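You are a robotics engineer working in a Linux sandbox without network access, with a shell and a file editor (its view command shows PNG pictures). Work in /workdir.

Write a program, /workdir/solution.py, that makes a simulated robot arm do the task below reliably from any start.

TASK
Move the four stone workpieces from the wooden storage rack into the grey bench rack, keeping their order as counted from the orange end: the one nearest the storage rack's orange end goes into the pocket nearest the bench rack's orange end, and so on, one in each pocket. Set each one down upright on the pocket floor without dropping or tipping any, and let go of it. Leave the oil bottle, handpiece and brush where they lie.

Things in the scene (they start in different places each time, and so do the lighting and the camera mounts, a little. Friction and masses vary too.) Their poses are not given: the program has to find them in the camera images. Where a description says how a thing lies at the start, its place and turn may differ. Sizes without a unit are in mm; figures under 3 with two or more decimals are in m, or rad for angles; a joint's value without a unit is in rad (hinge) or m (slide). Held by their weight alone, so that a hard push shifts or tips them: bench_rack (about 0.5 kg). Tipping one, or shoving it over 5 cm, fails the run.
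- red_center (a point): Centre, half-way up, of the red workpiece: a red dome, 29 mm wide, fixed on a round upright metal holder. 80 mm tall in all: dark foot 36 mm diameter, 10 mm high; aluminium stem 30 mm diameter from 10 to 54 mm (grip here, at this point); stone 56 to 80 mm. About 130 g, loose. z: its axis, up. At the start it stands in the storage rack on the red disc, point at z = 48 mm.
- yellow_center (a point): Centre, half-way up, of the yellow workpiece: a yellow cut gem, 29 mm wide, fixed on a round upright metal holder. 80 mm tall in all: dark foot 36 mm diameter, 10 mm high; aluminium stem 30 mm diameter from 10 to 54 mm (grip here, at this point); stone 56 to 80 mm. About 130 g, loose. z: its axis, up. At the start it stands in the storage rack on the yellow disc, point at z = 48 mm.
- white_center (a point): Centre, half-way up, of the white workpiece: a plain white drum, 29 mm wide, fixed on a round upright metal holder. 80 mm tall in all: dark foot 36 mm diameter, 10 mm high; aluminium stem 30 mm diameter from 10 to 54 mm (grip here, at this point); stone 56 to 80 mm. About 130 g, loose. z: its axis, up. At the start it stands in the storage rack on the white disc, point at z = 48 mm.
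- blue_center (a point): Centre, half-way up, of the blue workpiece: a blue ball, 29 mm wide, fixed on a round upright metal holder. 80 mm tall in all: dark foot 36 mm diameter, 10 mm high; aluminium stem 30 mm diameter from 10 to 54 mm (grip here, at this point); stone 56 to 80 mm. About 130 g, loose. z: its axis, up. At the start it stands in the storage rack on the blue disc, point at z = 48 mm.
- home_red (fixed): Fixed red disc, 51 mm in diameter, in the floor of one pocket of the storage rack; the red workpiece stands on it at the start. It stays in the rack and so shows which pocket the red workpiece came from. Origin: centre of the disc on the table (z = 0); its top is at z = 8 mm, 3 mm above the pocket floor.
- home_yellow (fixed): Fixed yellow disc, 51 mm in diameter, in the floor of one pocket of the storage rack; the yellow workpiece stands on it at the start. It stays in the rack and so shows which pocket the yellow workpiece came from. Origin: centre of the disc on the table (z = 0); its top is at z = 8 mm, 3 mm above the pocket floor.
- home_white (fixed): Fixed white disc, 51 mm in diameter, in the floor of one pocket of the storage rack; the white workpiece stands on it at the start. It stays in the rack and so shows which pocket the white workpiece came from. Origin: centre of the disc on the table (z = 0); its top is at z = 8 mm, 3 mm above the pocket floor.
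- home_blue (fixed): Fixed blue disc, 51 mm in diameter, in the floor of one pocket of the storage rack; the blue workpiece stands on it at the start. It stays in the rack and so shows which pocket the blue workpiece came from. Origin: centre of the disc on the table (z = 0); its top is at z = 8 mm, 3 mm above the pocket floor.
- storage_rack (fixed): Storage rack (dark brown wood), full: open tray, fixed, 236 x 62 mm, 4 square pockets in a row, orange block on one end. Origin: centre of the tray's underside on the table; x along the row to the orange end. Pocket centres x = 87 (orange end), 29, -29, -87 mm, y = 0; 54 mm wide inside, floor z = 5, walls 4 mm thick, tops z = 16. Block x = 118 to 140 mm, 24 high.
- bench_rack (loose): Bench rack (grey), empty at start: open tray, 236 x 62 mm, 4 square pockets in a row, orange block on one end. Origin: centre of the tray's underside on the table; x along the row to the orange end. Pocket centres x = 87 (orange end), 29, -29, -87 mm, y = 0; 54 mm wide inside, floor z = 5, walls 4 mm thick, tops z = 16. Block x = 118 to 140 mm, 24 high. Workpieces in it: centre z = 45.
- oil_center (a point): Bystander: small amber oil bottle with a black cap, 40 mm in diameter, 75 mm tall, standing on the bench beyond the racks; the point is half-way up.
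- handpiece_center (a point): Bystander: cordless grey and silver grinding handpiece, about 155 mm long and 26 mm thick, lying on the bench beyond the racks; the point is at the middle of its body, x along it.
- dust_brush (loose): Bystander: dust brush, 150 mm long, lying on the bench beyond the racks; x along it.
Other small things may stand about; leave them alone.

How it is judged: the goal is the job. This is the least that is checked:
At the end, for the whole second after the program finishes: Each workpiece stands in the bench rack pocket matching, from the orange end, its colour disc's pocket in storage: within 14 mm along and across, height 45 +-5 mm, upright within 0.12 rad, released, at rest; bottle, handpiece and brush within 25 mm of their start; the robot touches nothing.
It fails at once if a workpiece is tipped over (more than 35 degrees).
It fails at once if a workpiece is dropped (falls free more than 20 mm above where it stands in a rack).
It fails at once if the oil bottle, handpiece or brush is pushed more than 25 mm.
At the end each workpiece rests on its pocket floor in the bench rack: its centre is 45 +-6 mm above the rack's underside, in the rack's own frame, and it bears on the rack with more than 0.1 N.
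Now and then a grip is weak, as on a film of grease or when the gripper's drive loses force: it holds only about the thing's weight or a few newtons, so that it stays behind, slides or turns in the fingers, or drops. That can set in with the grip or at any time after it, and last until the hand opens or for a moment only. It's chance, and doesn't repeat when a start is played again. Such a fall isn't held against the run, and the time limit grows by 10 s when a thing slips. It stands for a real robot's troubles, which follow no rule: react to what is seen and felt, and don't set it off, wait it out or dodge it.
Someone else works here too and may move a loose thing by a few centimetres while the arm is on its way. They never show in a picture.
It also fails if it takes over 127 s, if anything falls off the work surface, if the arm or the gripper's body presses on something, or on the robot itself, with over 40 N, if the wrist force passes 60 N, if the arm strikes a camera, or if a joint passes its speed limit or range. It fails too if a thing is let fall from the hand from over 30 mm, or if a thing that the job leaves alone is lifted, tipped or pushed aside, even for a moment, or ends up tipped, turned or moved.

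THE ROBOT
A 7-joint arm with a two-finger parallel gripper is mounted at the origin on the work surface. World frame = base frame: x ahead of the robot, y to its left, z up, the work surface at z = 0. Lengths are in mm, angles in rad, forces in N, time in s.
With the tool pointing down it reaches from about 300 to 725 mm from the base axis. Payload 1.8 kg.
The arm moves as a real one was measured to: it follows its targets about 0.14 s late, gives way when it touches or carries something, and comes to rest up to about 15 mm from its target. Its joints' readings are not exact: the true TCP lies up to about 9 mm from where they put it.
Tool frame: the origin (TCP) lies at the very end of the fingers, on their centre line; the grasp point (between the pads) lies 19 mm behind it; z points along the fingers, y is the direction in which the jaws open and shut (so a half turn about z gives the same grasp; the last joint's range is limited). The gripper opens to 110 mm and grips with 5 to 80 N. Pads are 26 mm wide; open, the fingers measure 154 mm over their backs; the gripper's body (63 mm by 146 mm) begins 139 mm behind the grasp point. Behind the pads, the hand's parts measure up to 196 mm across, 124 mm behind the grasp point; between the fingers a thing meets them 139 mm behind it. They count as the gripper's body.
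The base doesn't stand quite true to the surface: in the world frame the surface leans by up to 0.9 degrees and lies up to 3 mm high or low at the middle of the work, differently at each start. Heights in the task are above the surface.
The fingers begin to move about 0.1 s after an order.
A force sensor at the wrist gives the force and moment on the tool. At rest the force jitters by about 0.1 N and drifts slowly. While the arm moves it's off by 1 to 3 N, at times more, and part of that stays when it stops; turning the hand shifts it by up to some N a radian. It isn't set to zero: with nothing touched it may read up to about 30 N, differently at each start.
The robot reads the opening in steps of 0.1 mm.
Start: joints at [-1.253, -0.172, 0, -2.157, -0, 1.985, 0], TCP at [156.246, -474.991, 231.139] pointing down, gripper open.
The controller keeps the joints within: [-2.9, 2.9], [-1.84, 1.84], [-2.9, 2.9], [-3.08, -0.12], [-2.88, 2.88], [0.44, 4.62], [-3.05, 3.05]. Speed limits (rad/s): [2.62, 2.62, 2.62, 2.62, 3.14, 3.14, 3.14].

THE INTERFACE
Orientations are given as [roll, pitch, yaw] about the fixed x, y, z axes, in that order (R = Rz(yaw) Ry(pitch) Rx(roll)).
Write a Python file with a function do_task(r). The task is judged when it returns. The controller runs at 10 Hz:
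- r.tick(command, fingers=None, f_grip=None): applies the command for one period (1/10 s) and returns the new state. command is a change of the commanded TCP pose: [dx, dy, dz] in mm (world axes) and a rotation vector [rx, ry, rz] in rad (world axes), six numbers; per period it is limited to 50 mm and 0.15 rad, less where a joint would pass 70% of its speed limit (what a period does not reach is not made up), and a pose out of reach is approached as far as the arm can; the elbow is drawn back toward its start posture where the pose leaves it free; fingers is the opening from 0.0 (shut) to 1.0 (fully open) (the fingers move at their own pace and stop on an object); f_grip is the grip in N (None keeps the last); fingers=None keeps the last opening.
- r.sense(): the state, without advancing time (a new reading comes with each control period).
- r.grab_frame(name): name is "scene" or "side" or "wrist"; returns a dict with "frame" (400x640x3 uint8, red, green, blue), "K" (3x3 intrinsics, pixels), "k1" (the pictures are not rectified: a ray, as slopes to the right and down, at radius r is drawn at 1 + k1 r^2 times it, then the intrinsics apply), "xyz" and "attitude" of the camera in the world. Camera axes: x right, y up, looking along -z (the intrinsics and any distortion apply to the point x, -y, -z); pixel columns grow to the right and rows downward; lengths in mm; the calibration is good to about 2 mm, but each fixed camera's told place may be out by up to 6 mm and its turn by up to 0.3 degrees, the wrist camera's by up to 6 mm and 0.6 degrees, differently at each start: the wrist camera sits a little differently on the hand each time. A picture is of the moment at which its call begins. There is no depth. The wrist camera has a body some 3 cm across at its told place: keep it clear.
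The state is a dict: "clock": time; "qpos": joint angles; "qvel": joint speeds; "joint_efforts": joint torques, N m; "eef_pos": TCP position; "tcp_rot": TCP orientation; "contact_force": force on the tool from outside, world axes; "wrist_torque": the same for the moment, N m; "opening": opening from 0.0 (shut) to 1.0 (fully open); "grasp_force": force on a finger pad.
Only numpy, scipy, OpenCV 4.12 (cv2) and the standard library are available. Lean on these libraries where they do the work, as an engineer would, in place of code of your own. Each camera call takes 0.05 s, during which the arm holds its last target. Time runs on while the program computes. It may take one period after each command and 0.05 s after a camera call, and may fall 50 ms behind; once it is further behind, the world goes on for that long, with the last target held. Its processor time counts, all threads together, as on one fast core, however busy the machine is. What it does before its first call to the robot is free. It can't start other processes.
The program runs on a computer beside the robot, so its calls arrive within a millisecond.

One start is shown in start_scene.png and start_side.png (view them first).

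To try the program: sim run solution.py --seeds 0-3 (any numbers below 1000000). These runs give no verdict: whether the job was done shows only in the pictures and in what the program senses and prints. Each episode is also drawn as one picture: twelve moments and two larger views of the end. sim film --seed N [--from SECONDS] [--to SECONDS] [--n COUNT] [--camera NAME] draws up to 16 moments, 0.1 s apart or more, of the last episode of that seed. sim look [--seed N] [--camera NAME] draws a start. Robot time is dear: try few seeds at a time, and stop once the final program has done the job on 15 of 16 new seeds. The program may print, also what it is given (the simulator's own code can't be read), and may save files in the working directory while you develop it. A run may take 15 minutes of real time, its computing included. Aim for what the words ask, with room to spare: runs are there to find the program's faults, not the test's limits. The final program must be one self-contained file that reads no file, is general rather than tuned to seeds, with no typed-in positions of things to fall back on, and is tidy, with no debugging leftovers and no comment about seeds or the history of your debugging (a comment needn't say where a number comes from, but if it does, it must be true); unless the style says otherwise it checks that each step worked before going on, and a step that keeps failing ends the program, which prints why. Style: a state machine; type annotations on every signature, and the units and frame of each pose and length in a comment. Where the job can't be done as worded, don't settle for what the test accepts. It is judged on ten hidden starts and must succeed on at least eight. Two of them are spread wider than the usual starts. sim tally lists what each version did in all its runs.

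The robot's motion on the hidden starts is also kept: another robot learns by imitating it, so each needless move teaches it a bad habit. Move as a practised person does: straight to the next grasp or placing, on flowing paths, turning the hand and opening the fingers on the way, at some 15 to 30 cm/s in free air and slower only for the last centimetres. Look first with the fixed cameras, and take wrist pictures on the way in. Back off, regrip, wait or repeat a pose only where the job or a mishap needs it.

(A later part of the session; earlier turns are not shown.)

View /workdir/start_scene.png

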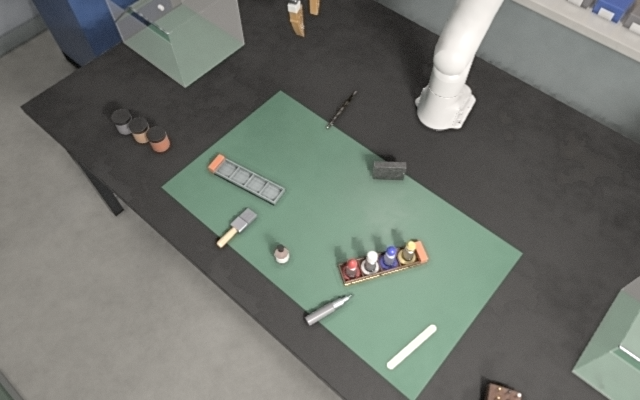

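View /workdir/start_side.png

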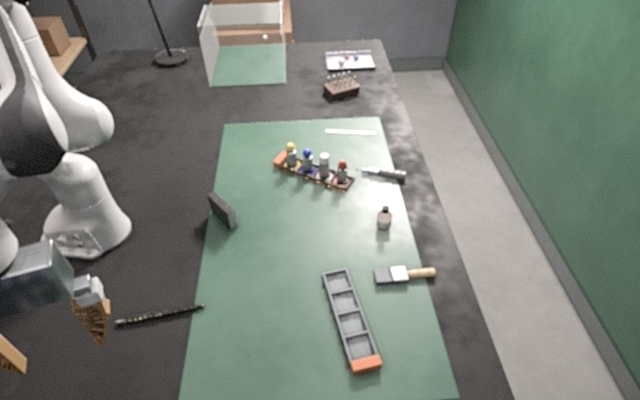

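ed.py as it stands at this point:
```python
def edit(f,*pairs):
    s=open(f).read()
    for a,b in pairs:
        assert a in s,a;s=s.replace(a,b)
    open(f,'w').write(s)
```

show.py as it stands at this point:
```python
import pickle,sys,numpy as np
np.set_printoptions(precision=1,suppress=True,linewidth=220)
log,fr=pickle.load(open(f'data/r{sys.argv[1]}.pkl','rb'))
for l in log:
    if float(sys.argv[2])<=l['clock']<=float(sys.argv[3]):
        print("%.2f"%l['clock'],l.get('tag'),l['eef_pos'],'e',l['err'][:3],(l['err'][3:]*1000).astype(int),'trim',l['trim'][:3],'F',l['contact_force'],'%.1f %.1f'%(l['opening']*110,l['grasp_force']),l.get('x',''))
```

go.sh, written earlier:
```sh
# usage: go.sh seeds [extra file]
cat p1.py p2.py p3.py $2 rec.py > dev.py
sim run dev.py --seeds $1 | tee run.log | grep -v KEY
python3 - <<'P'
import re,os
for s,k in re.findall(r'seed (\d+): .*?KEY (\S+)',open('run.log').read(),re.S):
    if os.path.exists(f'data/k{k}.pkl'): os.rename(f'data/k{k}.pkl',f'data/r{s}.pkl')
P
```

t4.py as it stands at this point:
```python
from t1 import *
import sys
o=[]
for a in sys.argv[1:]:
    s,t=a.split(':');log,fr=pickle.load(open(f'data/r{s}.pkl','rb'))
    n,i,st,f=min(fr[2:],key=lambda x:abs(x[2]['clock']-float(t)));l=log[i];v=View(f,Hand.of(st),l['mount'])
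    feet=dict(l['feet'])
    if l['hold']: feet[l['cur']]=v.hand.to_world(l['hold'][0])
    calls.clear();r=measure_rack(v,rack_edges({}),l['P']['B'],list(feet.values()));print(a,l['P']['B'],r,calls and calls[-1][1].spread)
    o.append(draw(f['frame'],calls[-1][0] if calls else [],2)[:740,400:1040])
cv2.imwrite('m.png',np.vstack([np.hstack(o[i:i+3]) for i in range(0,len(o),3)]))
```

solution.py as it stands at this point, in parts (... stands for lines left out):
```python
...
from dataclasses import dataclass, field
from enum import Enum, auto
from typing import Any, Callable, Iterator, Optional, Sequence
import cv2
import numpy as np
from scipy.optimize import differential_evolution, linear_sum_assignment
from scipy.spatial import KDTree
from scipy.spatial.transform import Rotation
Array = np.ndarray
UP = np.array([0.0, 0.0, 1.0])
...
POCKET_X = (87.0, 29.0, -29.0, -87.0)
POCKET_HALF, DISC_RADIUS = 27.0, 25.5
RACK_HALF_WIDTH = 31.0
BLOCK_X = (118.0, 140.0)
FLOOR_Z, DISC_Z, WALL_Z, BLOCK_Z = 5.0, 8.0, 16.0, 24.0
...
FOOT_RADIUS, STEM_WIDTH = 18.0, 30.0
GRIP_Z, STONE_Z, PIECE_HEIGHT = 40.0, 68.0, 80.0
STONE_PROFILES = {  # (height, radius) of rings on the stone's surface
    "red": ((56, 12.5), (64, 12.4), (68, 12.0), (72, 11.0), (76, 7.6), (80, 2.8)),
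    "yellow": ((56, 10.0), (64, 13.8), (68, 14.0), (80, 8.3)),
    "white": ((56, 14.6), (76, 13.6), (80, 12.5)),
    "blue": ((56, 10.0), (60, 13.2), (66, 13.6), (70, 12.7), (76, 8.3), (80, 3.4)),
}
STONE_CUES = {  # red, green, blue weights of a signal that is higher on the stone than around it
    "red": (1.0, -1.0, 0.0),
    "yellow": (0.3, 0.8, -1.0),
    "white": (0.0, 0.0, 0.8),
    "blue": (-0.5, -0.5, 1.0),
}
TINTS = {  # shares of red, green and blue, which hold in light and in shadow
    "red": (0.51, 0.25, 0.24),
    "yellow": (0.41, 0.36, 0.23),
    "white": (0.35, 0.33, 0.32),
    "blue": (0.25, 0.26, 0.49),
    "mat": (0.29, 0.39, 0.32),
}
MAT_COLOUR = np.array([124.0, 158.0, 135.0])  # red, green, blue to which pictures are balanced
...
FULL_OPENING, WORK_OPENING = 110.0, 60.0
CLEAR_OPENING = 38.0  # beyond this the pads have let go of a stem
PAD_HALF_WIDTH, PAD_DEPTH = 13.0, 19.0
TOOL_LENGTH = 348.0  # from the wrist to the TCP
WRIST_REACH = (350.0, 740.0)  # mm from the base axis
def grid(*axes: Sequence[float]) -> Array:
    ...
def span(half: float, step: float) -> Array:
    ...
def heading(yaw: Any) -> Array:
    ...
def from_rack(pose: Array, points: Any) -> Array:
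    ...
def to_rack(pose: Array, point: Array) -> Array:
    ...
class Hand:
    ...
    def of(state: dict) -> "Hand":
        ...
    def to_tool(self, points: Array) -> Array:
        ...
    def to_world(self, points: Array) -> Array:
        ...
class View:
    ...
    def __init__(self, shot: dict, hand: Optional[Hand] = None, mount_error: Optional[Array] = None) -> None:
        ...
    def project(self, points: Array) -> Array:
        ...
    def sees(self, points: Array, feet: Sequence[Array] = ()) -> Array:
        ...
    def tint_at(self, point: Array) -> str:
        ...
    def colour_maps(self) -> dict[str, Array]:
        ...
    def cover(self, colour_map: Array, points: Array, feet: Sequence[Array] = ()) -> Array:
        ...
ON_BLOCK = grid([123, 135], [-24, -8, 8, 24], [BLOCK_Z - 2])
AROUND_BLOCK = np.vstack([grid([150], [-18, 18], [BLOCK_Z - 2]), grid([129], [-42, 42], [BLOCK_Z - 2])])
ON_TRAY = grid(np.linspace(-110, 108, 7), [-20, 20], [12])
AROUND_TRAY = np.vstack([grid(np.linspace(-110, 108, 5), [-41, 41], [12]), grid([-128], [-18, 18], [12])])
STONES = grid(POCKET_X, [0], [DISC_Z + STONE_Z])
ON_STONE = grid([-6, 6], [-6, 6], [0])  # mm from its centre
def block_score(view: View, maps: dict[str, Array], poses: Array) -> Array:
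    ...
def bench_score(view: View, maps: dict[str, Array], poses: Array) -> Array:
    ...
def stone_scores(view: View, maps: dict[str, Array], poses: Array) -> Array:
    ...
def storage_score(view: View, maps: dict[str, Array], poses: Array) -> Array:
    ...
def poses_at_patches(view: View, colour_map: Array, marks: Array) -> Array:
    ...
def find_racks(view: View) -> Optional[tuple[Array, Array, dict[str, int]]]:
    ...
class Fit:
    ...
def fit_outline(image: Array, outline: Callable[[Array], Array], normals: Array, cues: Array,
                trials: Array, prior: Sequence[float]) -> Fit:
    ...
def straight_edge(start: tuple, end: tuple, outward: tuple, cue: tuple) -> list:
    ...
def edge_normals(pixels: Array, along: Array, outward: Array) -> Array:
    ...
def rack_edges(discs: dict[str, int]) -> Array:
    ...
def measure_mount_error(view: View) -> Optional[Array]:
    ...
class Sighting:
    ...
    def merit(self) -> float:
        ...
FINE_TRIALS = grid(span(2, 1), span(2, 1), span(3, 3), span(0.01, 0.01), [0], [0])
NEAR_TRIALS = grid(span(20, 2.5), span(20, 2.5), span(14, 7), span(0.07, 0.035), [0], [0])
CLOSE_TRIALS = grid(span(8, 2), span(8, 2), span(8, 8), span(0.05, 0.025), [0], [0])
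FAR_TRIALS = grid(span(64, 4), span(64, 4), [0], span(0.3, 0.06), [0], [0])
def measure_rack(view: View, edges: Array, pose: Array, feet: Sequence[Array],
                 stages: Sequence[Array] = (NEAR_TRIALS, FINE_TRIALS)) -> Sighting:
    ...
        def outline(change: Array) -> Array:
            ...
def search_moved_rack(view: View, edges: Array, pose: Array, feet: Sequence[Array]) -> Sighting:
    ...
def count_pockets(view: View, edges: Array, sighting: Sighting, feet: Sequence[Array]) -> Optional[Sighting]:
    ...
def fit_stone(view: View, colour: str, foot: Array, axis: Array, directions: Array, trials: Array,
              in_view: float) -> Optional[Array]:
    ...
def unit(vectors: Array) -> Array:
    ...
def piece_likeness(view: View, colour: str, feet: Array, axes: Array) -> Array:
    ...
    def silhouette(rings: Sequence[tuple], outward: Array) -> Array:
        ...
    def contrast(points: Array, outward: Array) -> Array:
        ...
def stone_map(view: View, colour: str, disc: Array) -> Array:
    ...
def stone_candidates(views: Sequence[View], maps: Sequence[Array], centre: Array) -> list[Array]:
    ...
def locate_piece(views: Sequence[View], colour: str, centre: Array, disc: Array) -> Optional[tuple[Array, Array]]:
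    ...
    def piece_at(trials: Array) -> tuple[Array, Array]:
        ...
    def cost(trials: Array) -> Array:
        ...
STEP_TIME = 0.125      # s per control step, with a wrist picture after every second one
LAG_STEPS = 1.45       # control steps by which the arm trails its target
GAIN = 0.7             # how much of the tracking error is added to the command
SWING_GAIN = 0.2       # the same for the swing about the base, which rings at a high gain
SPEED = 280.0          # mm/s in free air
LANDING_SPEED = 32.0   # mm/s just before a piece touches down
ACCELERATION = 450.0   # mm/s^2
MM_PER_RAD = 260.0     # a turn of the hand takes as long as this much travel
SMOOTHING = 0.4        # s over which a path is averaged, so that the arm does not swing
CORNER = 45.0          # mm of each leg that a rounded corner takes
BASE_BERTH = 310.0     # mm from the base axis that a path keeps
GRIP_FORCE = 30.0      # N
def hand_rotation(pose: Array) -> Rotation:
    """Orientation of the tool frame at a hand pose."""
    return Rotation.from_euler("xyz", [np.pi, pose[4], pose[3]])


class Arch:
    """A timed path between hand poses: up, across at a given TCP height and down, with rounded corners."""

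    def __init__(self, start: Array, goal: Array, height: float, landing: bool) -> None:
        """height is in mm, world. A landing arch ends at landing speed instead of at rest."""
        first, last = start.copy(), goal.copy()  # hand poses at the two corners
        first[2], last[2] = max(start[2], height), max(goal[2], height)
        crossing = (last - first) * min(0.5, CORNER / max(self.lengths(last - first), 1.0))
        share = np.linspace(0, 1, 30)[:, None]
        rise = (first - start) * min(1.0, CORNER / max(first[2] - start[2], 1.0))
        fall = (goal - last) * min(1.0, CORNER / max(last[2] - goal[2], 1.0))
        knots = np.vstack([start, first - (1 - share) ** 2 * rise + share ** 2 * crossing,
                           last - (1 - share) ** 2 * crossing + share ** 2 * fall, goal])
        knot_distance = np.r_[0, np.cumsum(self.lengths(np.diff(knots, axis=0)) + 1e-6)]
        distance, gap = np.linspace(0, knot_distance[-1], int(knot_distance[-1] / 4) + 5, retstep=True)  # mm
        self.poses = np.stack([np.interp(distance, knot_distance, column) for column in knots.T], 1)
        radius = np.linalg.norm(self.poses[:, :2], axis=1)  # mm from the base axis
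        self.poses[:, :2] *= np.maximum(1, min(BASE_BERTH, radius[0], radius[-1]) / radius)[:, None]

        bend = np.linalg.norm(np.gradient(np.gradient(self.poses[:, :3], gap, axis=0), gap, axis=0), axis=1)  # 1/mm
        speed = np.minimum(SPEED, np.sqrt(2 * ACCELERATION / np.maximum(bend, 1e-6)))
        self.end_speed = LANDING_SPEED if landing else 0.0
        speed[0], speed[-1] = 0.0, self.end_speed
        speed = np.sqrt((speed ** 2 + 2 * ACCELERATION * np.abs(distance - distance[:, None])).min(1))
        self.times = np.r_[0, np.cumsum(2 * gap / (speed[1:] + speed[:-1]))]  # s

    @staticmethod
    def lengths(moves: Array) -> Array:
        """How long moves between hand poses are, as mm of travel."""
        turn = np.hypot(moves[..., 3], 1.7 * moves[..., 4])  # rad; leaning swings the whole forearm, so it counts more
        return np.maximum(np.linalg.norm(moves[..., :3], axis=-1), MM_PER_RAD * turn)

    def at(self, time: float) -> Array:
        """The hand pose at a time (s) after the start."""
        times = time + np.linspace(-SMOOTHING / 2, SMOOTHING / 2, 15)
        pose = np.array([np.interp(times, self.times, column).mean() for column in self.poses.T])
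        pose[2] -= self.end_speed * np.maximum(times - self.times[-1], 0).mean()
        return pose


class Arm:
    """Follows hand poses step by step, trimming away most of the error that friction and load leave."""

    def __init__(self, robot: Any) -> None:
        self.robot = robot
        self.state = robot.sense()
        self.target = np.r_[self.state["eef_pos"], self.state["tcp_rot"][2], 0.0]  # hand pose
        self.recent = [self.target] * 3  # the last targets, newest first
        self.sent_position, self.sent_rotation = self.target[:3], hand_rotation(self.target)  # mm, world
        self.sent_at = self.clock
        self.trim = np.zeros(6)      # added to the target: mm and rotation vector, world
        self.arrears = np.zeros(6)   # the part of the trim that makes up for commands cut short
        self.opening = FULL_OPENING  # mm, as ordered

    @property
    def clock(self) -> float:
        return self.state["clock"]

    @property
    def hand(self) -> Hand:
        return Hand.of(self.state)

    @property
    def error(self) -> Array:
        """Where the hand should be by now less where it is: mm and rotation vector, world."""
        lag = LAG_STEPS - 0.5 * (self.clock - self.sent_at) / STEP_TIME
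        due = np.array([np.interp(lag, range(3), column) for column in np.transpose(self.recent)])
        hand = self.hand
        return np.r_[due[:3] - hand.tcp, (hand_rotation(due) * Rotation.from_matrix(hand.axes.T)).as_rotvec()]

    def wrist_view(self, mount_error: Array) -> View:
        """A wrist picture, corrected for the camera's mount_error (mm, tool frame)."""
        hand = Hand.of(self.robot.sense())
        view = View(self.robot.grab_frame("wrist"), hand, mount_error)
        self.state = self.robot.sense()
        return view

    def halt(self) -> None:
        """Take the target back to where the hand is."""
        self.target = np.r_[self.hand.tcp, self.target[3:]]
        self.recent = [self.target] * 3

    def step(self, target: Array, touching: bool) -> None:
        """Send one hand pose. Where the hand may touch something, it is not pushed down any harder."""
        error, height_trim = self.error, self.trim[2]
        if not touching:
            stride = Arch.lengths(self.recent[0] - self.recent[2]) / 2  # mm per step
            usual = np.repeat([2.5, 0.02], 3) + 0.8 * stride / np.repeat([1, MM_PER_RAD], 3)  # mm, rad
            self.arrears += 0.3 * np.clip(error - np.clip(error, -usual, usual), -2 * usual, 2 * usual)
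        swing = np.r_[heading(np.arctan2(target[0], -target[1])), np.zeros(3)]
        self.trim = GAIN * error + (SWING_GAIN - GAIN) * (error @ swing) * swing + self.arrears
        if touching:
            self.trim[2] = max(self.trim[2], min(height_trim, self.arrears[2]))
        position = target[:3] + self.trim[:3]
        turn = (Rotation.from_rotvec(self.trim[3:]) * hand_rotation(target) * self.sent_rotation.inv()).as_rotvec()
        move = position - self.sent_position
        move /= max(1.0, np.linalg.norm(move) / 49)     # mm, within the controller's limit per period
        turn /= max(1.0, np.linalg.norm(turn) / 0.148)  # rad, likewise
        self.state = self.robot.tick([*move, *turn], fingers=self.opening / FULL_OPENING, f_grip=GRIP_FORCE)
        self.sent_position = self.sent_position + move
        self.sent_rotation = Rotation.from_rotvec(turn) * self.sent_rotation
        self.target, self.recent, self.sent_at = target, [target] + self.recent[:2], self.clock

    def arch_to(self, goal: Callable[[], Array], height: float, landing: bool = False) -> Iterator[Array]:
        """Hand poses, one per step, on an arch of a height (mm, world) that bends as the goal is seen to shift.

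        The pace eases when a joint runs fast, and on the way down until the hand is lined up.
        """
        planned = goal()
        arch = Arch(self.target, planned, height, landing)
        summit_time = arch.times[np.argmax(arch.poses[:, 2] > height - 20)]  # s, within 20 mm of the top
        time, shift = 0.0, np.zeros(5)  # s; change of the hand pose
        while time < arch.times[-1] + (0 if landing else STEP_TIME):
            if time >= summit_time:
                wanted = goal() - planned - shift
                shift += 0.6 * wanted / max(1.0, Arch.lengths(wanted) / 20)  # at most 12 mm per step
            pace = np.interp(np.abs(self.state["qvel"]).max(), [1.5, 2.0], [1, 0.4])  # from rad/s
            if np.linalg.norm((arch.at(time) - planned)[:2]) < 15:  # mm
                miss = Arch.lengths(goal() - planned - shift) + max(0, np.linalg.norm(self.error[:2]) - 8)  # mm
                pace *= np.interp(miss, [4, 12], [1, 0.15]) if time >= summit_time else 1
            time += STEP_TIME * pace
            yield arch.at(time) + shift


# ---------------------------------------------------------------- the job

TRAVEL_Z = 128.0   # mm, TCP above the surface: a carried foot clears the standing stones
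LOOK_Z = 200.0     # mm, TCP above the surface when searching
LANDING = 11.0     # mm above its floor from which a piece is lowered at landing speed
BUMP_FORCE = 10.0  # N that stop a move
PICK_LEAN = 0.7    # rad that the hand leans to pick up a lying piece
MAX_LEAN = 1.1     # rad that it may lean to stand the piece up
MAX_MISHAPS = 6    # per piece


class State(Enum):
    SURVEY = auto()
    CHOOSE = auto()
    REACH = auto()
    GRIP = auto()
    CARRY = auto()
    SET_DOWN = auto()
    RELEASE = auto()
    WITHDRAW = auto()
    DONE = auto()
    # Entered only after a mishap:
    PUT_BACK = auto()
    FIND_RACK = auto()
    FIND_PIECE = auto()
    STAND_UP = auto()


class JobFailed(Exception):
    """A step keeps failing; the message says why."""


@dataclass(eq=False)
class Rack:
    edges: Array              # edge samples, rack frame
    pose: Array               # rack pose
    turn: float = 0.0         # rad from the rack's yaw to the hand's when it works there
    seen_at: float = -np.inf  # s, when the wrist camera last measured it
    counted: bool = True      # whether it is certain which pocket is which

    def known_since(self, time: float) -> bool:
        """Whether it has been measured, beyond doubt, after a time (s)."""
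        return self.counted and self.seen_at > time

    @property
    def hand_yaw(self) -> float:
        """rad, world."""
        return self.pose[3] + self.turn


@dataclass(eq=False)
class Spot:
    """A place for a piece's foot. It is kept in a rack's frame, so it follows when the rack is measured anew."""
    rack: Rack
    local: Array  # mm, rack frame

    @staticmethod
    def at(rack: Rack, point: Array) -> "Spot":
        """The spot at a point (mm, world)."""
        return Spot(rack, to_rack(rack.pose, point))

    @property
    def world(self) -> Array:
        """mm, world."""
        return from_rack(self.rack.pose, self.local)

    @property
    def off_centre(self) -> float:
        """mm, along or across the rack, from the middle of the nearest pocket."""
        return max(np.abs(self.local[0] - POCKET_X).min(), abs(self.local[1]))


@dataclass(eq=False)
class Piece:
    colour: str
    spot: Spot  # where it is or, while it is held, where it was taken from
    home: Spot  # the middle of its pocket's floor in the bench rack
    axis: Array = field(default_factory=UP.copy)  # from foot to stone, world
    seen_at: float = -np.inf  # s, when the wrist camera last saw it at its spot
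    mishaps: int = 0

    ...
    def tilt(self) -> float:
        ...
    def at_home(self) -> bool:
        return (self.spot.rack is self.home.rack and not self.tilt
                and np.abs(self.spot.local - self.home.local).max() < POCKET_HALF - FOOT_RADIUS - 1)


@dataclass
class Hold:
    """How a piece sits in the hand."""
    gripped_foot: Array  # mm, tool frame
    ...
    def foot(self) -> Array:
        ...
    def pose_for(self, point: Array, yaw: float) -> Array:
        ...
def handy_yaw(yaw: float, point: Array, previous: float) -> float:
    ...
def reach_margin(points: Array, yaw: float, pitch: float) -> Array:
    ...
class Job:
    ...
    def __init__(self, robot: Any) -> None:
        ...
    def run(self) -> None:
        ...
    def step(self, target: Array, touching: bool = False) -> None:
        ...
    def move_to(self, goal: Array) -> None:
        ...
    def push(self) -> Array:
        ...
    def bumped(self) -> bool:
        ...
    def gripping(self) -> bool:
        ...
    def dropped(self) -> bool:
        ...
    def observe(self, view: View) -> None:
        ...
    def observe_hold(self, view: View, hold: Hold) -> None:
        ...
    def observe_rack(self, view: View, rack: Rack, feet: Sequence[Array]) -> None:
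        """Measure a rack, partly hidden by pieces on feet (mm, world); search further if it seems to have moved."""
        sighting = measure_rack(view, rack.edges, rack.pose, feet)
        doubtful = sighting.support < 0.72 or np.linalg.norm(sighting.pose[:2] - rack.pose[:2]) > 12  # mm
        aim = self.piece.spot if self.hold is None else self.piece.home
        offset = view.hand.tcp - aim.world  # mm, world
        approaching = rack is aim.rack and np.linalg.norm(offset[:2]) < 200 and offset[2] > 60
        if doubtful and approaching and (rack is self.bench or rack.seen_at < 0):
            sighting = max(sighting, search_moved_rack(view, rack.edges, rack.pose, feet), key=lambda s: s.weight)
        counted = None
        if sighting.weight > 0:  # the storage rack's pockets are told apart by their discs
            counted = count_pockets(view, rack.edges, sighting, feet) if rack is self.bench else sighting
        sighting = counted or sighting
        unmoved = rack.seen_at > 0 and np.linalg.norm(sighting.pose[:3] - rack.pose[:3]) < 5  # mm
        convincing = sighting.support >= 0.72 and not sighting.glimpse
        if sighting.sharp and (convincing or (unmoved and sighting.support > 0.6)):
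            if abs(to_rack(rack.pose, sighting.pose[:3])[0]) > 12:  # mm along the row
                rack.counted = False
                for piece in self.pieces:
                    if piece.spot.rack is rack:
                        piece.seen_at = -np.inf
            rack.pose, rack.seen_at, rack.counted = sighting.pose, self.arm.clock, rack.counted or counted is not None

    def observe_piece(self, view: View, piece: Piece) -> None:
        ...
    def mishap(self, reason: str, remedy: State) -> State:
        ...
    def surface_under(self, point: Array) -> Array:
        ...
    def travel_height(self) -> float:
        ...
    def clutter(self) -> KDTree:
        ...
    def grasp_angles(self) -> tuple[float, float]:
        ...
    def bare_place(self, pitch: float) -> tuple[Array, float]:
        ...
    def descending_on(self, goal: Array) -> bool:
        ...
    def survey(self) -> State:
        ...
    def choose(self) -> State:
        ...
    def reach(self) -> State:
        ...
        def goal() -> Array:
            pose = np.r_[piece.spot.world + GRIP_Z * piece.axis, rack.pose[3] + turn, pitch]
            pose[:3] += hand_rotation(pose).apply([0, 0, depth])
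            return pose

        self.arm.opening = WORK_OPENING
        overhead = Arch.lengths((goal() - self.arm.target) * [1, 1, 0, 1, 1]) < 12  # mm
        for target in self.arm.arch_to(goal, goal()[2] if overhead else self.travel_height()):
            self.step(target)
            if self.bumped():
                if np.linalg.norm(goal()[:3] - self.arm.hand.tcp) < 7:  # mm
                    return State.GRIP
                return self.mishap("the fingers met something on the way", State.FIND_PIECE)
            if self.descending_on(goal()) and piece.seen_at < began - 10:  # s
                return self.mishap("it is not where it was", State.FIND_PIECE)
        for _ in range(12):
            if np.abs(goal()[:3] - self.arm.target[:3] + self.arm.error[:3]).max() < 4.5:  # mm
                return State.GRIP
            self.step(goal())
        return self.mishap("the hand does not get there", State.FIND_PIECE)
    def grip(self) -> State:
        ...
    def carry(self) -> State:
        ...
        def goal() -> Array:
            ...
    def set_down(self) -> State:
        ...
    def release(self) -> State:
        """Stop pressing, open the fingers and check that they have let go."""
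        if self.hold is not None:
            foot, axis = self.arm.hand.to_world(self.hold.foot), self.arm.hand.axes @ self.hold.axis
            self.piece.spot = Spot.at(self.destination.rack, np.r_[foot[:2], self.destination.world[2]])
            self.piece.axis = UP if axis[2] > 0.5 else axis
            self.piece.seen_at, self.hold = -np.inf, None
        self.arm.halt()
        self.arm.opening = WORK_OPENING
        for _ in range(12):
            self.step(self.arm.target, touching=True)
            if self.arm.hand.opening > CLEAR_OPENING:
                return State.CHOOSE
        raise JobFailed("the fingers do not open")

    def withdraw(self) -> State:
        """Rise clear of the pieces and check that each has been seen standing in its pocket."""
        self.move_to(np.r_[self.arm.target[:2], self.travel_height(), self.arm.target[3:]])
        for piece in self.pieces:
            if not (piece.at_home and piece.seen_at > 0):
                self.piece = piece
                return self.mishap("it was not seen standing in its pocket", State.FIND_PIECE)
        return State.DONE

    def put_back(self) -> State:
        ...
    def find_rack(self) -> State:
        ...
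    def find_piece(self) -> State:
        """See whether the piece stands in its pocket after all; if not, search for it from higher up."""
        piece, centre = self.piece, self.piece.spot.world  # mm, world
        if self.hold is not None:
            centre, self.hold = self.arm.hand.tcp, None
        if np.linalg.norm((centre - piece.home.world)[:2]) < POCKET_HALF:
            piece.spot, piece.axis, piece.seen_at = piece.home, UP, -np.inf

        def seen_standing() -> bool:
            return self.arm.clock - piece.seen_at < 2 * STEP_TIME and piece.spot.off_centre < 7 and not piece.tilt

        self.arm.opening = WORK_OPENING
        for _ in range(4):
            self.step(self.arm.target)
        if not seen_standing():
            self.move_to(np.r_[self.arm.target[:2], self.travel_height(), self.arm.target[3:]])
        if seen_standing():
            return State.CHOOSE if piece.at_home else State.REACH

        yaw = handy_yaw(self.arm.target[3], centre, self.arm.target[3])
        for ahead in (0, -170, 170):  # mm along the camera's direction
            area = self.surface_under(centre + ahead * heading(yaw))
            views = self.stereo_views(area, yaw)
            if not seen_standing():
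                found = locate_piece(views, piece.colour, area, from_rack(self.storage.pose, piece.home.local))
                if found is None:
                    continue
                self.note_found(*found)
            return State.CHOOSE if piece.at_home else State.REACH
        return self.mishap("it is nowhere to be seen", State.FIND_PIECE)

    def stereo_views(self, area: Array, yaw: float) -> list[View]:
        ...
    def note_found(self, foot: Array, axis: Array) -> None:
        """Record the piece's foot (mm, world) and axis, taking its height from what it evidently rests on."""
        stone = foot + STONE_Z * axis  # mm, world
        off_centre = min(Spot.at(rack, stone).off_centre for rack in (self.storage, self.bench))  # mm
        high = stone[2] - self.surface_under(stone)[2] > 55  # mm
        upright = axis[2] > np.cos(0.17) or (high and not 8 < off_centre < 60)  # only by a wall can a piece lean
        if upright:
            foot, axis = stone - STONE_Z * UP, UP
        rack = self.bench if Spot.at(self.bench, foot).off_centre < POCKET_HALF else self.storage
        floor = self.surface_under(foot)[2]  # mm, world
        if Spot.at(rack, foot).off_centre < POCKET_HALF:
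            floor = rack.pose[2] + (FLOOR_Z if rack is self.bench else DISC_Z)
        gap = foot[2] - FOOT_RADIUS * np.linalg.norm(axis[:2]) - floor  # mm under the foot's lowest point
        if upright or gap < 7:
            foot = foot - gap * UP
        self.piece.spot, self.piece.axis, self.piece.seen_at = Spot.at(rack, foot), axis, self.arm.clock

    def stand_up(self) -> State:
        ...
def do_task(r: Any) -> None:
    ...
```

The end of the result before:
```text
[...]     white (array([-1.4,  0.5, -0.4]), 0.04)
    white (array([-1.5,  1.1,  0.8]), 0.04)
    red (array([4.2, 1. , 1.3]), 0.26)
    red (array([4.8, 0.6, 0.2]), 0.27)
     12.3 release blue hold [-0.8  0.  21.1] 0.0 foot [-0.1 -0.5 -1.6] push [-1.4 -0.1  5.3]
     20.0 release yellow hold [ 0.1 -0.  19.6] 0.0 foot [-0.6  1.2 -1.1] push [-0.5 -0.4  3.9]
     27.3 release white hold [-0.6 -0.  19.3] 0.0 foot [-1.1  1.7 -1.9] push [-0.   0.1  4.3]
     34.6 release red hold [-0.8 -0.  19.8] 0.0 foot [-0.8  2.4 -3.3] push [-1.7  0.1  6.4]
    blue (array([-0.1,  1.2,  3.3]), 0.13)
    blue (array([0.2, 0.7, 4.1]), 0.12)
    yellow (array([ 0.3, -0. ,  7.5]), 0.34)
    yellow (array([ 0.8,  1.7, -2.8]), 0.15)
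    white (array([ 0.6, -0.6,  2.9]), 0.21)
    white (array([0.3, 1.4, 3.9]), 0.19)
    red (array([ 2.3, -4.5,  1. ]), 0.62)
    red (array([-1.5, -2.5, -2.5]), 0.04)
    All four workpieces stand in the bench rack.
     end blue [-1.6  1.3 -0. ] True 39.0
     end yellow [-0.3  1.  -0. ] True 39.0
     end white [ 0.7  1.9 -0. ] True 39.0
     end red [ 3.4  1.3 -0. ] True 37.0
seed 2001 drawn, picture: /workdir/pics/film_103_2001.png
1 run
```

```bash
cd /workdir && python3 - <<'E'
from ed import edit
edit('p3.py',
("not 8 < off_centre < 60","not 10 < off_centre < 60"),
('''        if not seen_standing():
            self.move_to(''','''        if not seen_standing() and self.arm.target[2] < self.travel_height():
            self.move_to('''))
E
cat p1.py p2.py p3.py > solution.py; awk 'length>120' solution.py; sh go.sh 19-20 inj.py
```

```text
seed 19: ran (10.16 s, 0.26 s of it while the program computed)
  peaks (forces smoothed over 0.04 s; joint_speed as a share of its limit): {'wrist_N': 6.49, 'joint_speed': 0.23}
  printed:
     7.5 release blue hold [-1.8 -0.  54.8] 38.6 foot [ 0.6 -1.7 -5.6] push [-2.1 -0.8  7.5]
    All four workpieces stand in the bench rack.
     end blue [-5.1 -3.8  0. ] True 7.8
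seed 20: ran (32.39 s, 0.39 s of it while the program computed)
  peaks (forces smoothed over 0.04 s; joint_speed as a share of its limit): {'wrist_N': 9.4, 'joint_speed': 0.52}; upsets: ['bench_rack was moved 26 mm at 4.7 s']
  printed:
    5.8 s, blue piece: it slipped out of the fingers
      locate (array([378.2,  93.9,  13.5]), array([-98. , -19.8,   0.8])) 0.2
     14.8 release blue hold [ 39.3  -0.  -11.3] 0.0 foot [-1.  -1.5  5.8] push [ 0.  -0.3 -0.2]
     22.9 release blue hold [31.5  0.  19.7] 0.0 foot [-2.6  0.8  7. ] push [-0.1  1.2  7.6]
     29.6 release blue hold [ 1.2  0.  20.8] 0.0 foot [ 1.2 -1.4  0.4] push [-1.3 -0.3  4.8]
    All four workpieces stand in the bench rack.
     end blue [-0.7  2.   0. ] True 31.0
seed 19 drawn, picture: /workdir/pics/film_105_19.png
seed 20 drawn, picture: /workdir/pics/film_105_20.png
2 run
```

```bash
cd /workdir && python3 show.py 19 7 10.2 | cut -c1-200; sim film --seed 19 --from 7 --to 10.1 --n 12 --camera wrist
```

View /workdir/pics/film_105_19.png

```text
7.10 set_down [490.1 112.5  67.8] e [2.1 4.  0.3] [ 6 -7 -1] trim [0.  0.  0.2] F [-2.6 -4.4  4.5] 25.2 30.0 
7.20 set_down [491.6 113.5  64.1] e [-0.4  2.4  1.1] [ 3 -2 -1] trim [0.  0.  0.2] F [-2.6 -4.2  3.7] 25.2 30.0 bNone B 0.99/92 B 0.98/88 B 0.87/71
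7.35 set_down [492.7 114.5  58.9] e [-0.9  1.9  1.2] [ 1 -3 -1] trim [0.  0.  0.2] F [-2.4 -4.9  4.4] 25.2 30.0 
7.45 set_down [492.4 114.5  56.9] e [-0.7  1.7 -1.7] [ 1 -3 -1] trim [0.  0.  0.2] F [-4.5 -5.5 11.8] 25.2 30.0 b[38.6  1.9] B 0.98/87 B 0.98/88 B 0.85/64
7.60 release [493.4 114.6  57.1] e [-0.5 -0.  -0.1] [ 1 -1 -1] trim [0.  0.  0.2] F [-3.5 -5.  10.8] 25.2 30.0 
7.70 release [493.4 113.9  57. ] e [-0.7  1.2  0. ] [ 2 -2  0] trim [0.  0.  0.2] F [-2.2 -4.8  5.2] 49.4 0.0 S 0.72/63 B 0.88/72 B 0.89/72 B 0.75/47 b[-4.7 -3.2]
7.85 move_to [493.7 112.5  56.9] e [-0.9  2.1  0.1] [ 2 -2  1] trim [0.  0.  0.2] F [-2.1 -5.   4.8] 59.6 0.0 
7.95 move_to [494.  112.3  57.2] e [-1.5  2.3  4.1] [ 3 -1  2] trim [0.  0.  0.2] F [-2.6 -5.2  4.5] 59.9 0.0 S 0.62/43 B 0.97/97 B 0.99/89 B 0.88/78 bNone
8.10 move_to [494.9 112.2  62.5] e [-2.1  2.4  7.3] [ 5 -1  1] trim [0.  0.  0.2] F [-1.8 -5.7  4.4] 60.0 0.0 
8.20 move_to [494.9 111.7  72.8] e [-2.4  3.1  5.7] [ 9 -6  4] trim [0.  0.  0.2] F [-2.2 -5.1  3.9] 60.0 0.0 S 0.64/49 B 1.00/106 B 1.00/94 B 0.84/75 bNone
8.35 move_to [496.9 111.5  96.8] e [-4.   3.1  2.2] [9 0 6] trim [0.  0.  0.2] F [-2.4 -4.6  5.7] 60.0 0.0 
8.45 move_to [497.2 111.5 110.9] e [-4.   3.2 -0. ] [8 5 5] trim [0.  0.  0.2] F [-1.2 -4.4  6.5] 60.0 0.0 S 0.70/74 B 1.00/108 B 1.00/98 B 0.72/58 bNone
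8.65 move_to [495.4 110.9 124.3] e [-2.6  3.6 -0.5] [8 7 4] trim [0.  0.  0.2] F [-2.3 -4.5  5.7] 60.0 0.0 
8.75 move_to [494.3 110.6 124.6] e [-1.   4.1  5. ] [9 3 5] trim [0.  0.  0.2] F [-2.5 -5.4  4.9] 60.0 0.0 S 0.74/89 B 1.00/111 B 1.00/100 B 0.66/49 bNone
picture: /workdir/pics/part_3_19.png
```

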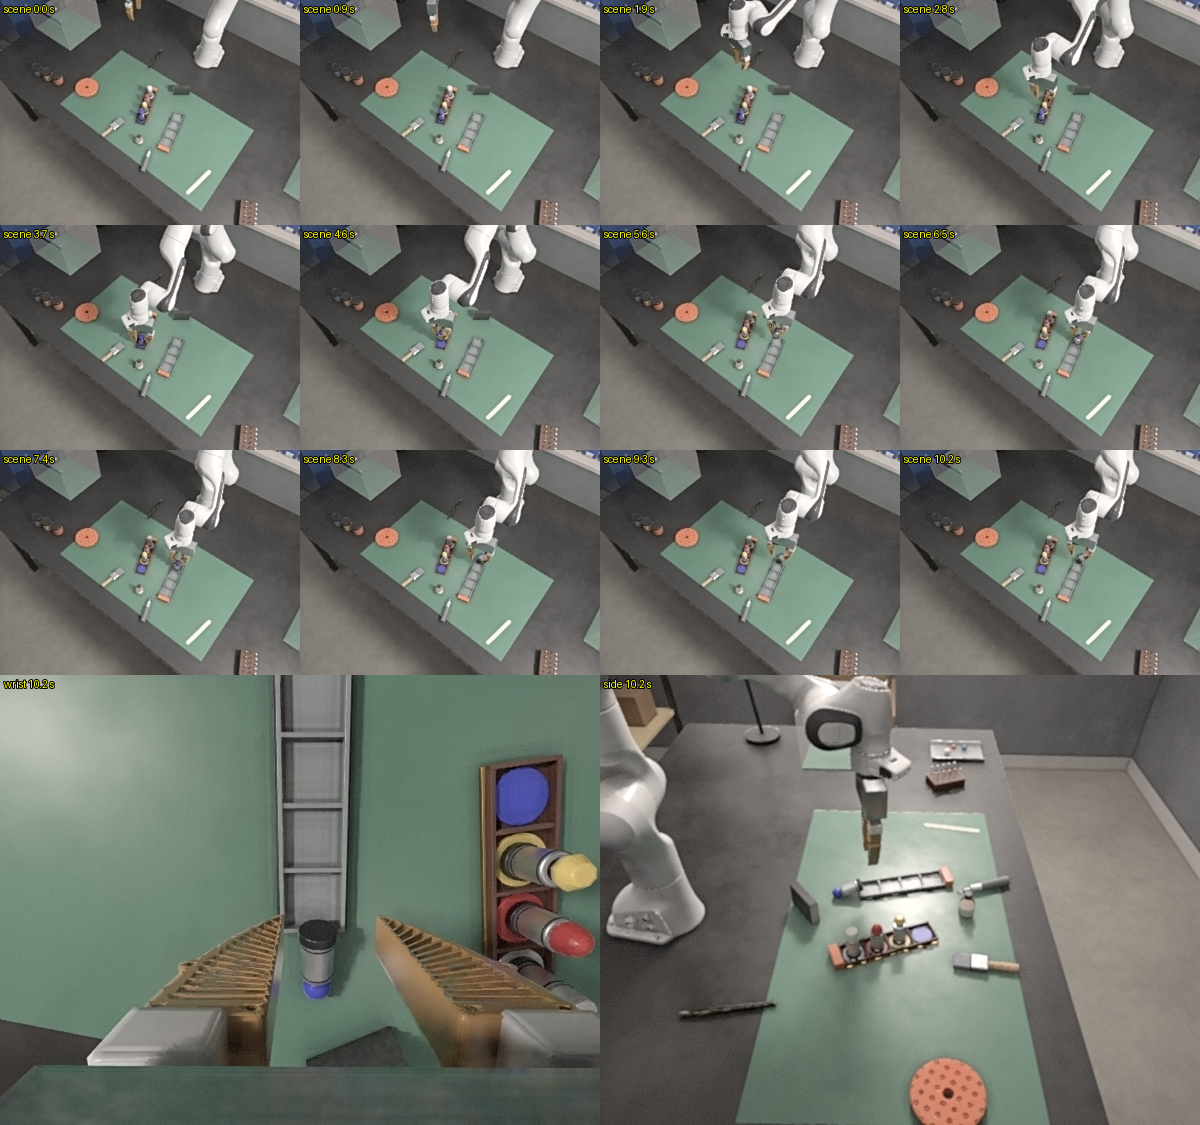

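```bash
cd /workdir && python3 - <<'E'
from solution import *
import pickle
log,fr=pickle.load(open('data/r19.pkl','rb'));I=[]
for n,i,st,f in fr[2:]:
    if 5.1<st['clock']<8.3:
        im=cv2.resize(f['frame'][150:380,240:440],None,fx=1.5,fy=1.5);cv2.putText(im,f'{st["clock"]:.2f}',(5,30),0,1,(255,0,255),2);I.append(im)
I=I[-12:];cv2.imwrite('o.png',np.vstack([np.hstack(I[:6]),np.hstack(I[6:])])[...,::-1])
E
python3 show.py 19 5 7.1 | cut -c1-200
cat > t15.py <<'E'
from solution import *
import pickle,collections
for s in (2001,2005,1004,18,4,7,17,2,3,5,6):
  log,fr=pickle.load(open(f'data/r{s}.pkl','rb'));R=collections.defaultdict(list);rel={}
  for a,b in zip(log,log[1:]):
    if b.get('tag')=='release' and a.get('tag')!='release': rel[a['cur']]=a['clock']
  for n,i,st,f in fr[2:]:
    l=log[i]
    if 'mount' not in l or l.get('hold'): continue
    v=View(f,Hand.of(st),l['mount'])
    for c,ft in l['feet'].items():
        if st['clock']>rel[c] and np.linalg.norm((ft-v.hand.tcp)[:2])<130 and v.hand.opening>38 and fit_stone(v,c,ft,UP,np.eye(3)[:2],grid(span(10,1),span(10,1)),.72) is not None: R[c].append(round(st['clock']-rel[c],2))
  print(s,{k[0]:(max([x for x in a if x<3]+[0]),max(a)) for k,a in R.items()})
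E
OPENBLAS_NUM_THREADS=1 python3 t15.py
```

View /workdir/o.png

```text
5.10 carry [584.5  12.1 126.4] e [-4.8 -7.5  5.4] [-1 -9 -8] trim [0.  0.  0.2] F [-3.2 -5.4  3.5] 26.7 30.0 
5.20 carry [566.5  34.6 126.4] e [ -1.8 -11.1   6.1] [ -2 -16  -5] trim [0.  0.  0.2] F [-2.6 -6.8  3. ] 26.7 30.0 b[0.2 0.5] B 0.75/68 B 0.73/57 B 0.64/31
5.35 carry [540.5  68.6 127.2] e [ -1.1 -11.6   4.7] [  0 -14 -11] trim [0.  0.  0.2] F [-2.1 -4.1  5.1] 26.7 30.0 
5.45 carry [525.9  86.1 125.7] e [-1.5 -9.   4.5] [  3  -5 -12] trim [0.  0.  0.2] F [-2.9 -3.9  5.4] 26.7 30.0 b[0.4 0.7] B 0.91/95 B 0.89/94 B 0.74/51
5.60 carry [507.5 104.2 114.8] e [-0.6 -6.   4.9] [  5  -4 -13] trim [0.  0.  0.2] F [-3.8 -4.1  4.4] 26.7 30.0 
5.70 carry [499.7 110.4 102. ] e [-0.1 -0.9  5. ] [  3   0 -10] trim [0.  0.  0.2] F [-1.5 -3.9  5.1] 26.7 30.0 b[0.4 0.4] B 1.00/101 B 1.00/98 B 0.83/69
5.85 carry [491.2 115.1  79.7] e [2.1 0.6 2.4] [ 0 -1 -9] trim [0.  0.  0.2] F [-4.3 -3.4  6.5] 43.9 0.0 
5.95 carry [489.5 116.9  65.9] e [ 1.8  0.1 -1.1] [-7 -1 -4] trim [0.  0.  0.2] F [-3.1 -4.8  6.5] 44.8 0.0 b[55.5  6.3] B 0.95/89 B 1.00/92 B 0.82/67
6.10 carry [489.5 117.6  47.1] e [ 2.  -0.4 -1.1] [-10  -7  -3] trim [0.  0.  0.2] F [-1.9 -5.6  2.4] 45.0 0.0 
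6.20 carry [488.3 117.3  43. ] e [ 2.2 -0.7  4.2] [ -9 -10  -3] trim [0.  0.  0.2] F [-3.1 -5.5  3.5] 25.6 30.0 bNone B 0.99/86 B 1.00/88 B 0.93/78
6.35 carry [490.3 118.2  47.3] e [ 1.3 -1.4  9.4] [-7 -9 -5] trim [0.  0.  0.2] F [-3.1 -5.3  3.4] 25.5 30.0 
6.45 carry [490.7 117.4  54.6] e [-0.2 -0.2  9.1] [ 0 -9 -5] trim [0.  0.  0.2] F [-2.  -4.8  2.5] 25.5 30.0 bNone B 1.00/90 B 1.00/90 B 0.89/72
6.60 set_down [495.1 115.6  72.3] e [-3.3  0.8  5.5] [ 3  0 -3] trim [0.  0.  0.2] F [-2.4 -4.1  5.7] 25.5 30.0 
6.70 set_down [496.9 114.5  78.5] e [-5.1  1.8  0.4] [ 5  8 -2] trim [0.  0.  0.2] F [-1.8 -4.5  4.9] 25.5 30.0 bNone B 0.98/92 B 1.00/96 B 0.79/62
6.85 set_down [495.4 113.2  77.4] e [-3.2  2.8 -1.3] [ 6  5 -1] trim [0.  0.  0.2] F [-1.8 -4.5  4.2] 25.5 30.0 
6.95 set_down [492.  112.3  74. ] e [ 1.3  4.2 -0.6] [ 7 -5  0] trim [0.  0.  0.2] F [-2.  -4.5  4.3] 27.4 9.6 bNone B 0.98/90 B 1.00/92 B 0.84/68
7.10 set_down [490.1 112.5  67.8] e [2.1 4.  0.3] [ 6 -7 -1] trim [0.  0.  0.2] F [-2.6 -4.4  4.5] 25.2 30.0 
2001 {'b': (1.35, 26.8), 'y': (1.25, 19.2), 'w': (1.1, 11.8), 'r': (2.35, 2.35)}
2005 {'w': (1.6, 16.35), 'r': (1.6, 8.35), 'b': (1.5, 8.25), 'y': (1.35, 1.35)}
1004 {'y': (1.1, 1.1), 'r': (1.1, 1.1), 'w': (1.1, 1.1), 'b': (1.35, 1.35)}
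18 {'b': (1.35, 29.14), 'r': (1.35, 18.1), 'y': (1.35, 10.1), 'w': (2.85, 2.85)}
4 {'r': (1.1, 1.1), 'y': (1.25, 1.25), 'w': (1.25, 1.25), 'b': (1.25, 1.25)}
7 {'w': (1.1, 1.1), 'r': (1.25, 1.25), 'b': (1.25, 1.25), 'y': (1.35, 1.35)}
17 {'r': (1.35, 1.35), 'y': (1.1, 1.1), 'w': (1.1, 1.1), 'b': (1.35, 1.35)}
2 {'y': (1.1, 1.1), 'b': (1.25, 1.25), 'r': (1.1, 1.1), 'w': (1.35, 1.35)}
3 {'r': (1.35, 23.85), 'w': (1.5, 8.75), 'y': (1.5, 9.25), 'b': (1.35, 1.35)}
5 {'r': (1.35, 1.35), 'w': (1.5, 15.6), 'b': (1.6, 8.4), 'y': (1.25, 1.25)}
6 {'w': (1.35, 14.1), 'b': (1.5, 14.25), 'y': (1.5, 7.75), 'r': (1.25, 1.25)}
```

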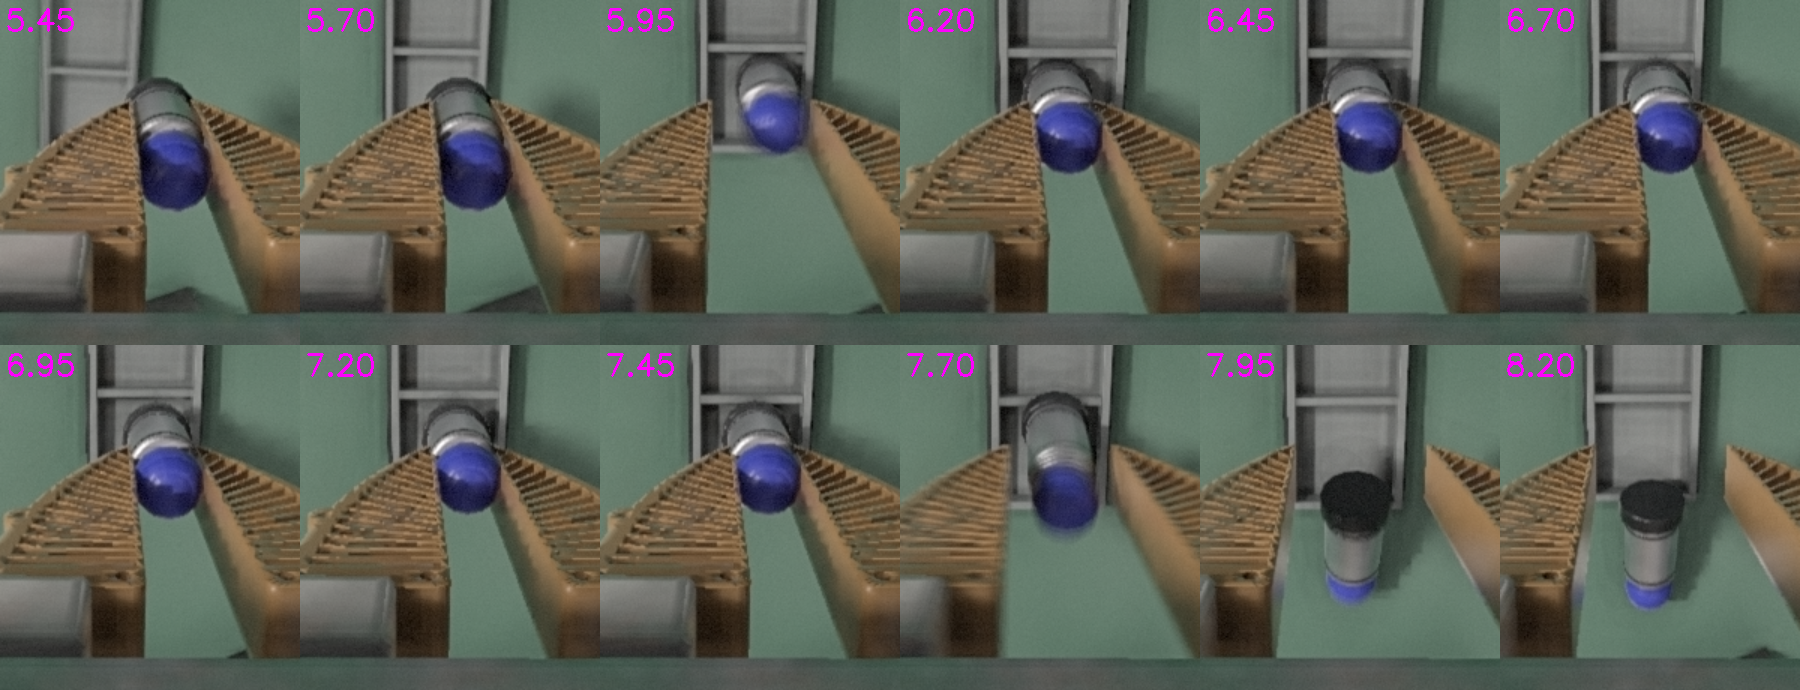

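```bash
cd /workdir && python3 - <<'E'
from ed import edit
edit('p3.py',
("MAX_MISHAPS = 6 ","TOPPLE_TIME = 0.6  # s within which a piece that does not stand firmly falls\nMAX_MISHAPS = 6 "),
('''    seen_at: float = -np.inf  # s, when the wrist camera last saw it at its spot
''','''    seen_at: float = -np.inf   # s, when the wrist camera last saw it at its spot
    disturbed_at: float = 0.0  # s, when it was last let go or its rack was moved
'''),
('''POCKET_HALF - FOOT_RADIUS - 1)
''','''POCKET_HALF - FOOT_RADIUS - 1)

    @property
    def settled(self) -> bool:
        """Whether it has been seen at its spot after it had time to fall."""
        return self.seen_at > self.disturbed_at + TOPPLE_TIME
'''),
("                        piece.seen_at = -np.inf\n","                        piece.disturbed_at = self.arm.clock\n"),
("self.piece.seen_at, self.hold = -np.inf, None","self.piece.seen_at, self.piece.disturbed_at, self.hold = -np.inf, self.arm.clock, None"),
("piece.at_home and piece.seen_at > 0","piece.at_home and piece.settled"),
('''                return self.mishap("it is not where it was", State.FIND_PIECE)
''','''                return self.mishap("it is not where it was", State.FIND_PIECE)
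            for placed in self.pieces:
                if placed.at_home and not placed.settled and self.arm.clock > began + 1.5:  # s
                    self.piece = placed
                    return self.mishap("it was not seen standing in its pocket", State.FIND_PIECE)
'''))
E
cat p1.py p2.py p3.py > solution.py; awk 'length>120' solution.py; python3 -m pyflakes solution.py 2>/dev/null; sh go.sh 19 inj.py
```

```text
seed 19: ran (9.02 s, 0.28 s of it while the program computed)
  peaks (forces smoothed over 0.04 s; joint_speed as a share of its limit): {'wrist_N': 17.78, 'joint_speed': 0.23}
  printed:
     6.3 release blue hold [-1.1 -0.  38. ] 23.3 foot [ 1.   1.4 -8.1] push [-8.3 -0.9 30.9]
    All four workpieces stand in the bench rack.
     end blue [ 5.8  0.2 -0. ] True 7.6
seed 19 drawn, picture: /workdir/pics/film_106_19.png
1 run
```

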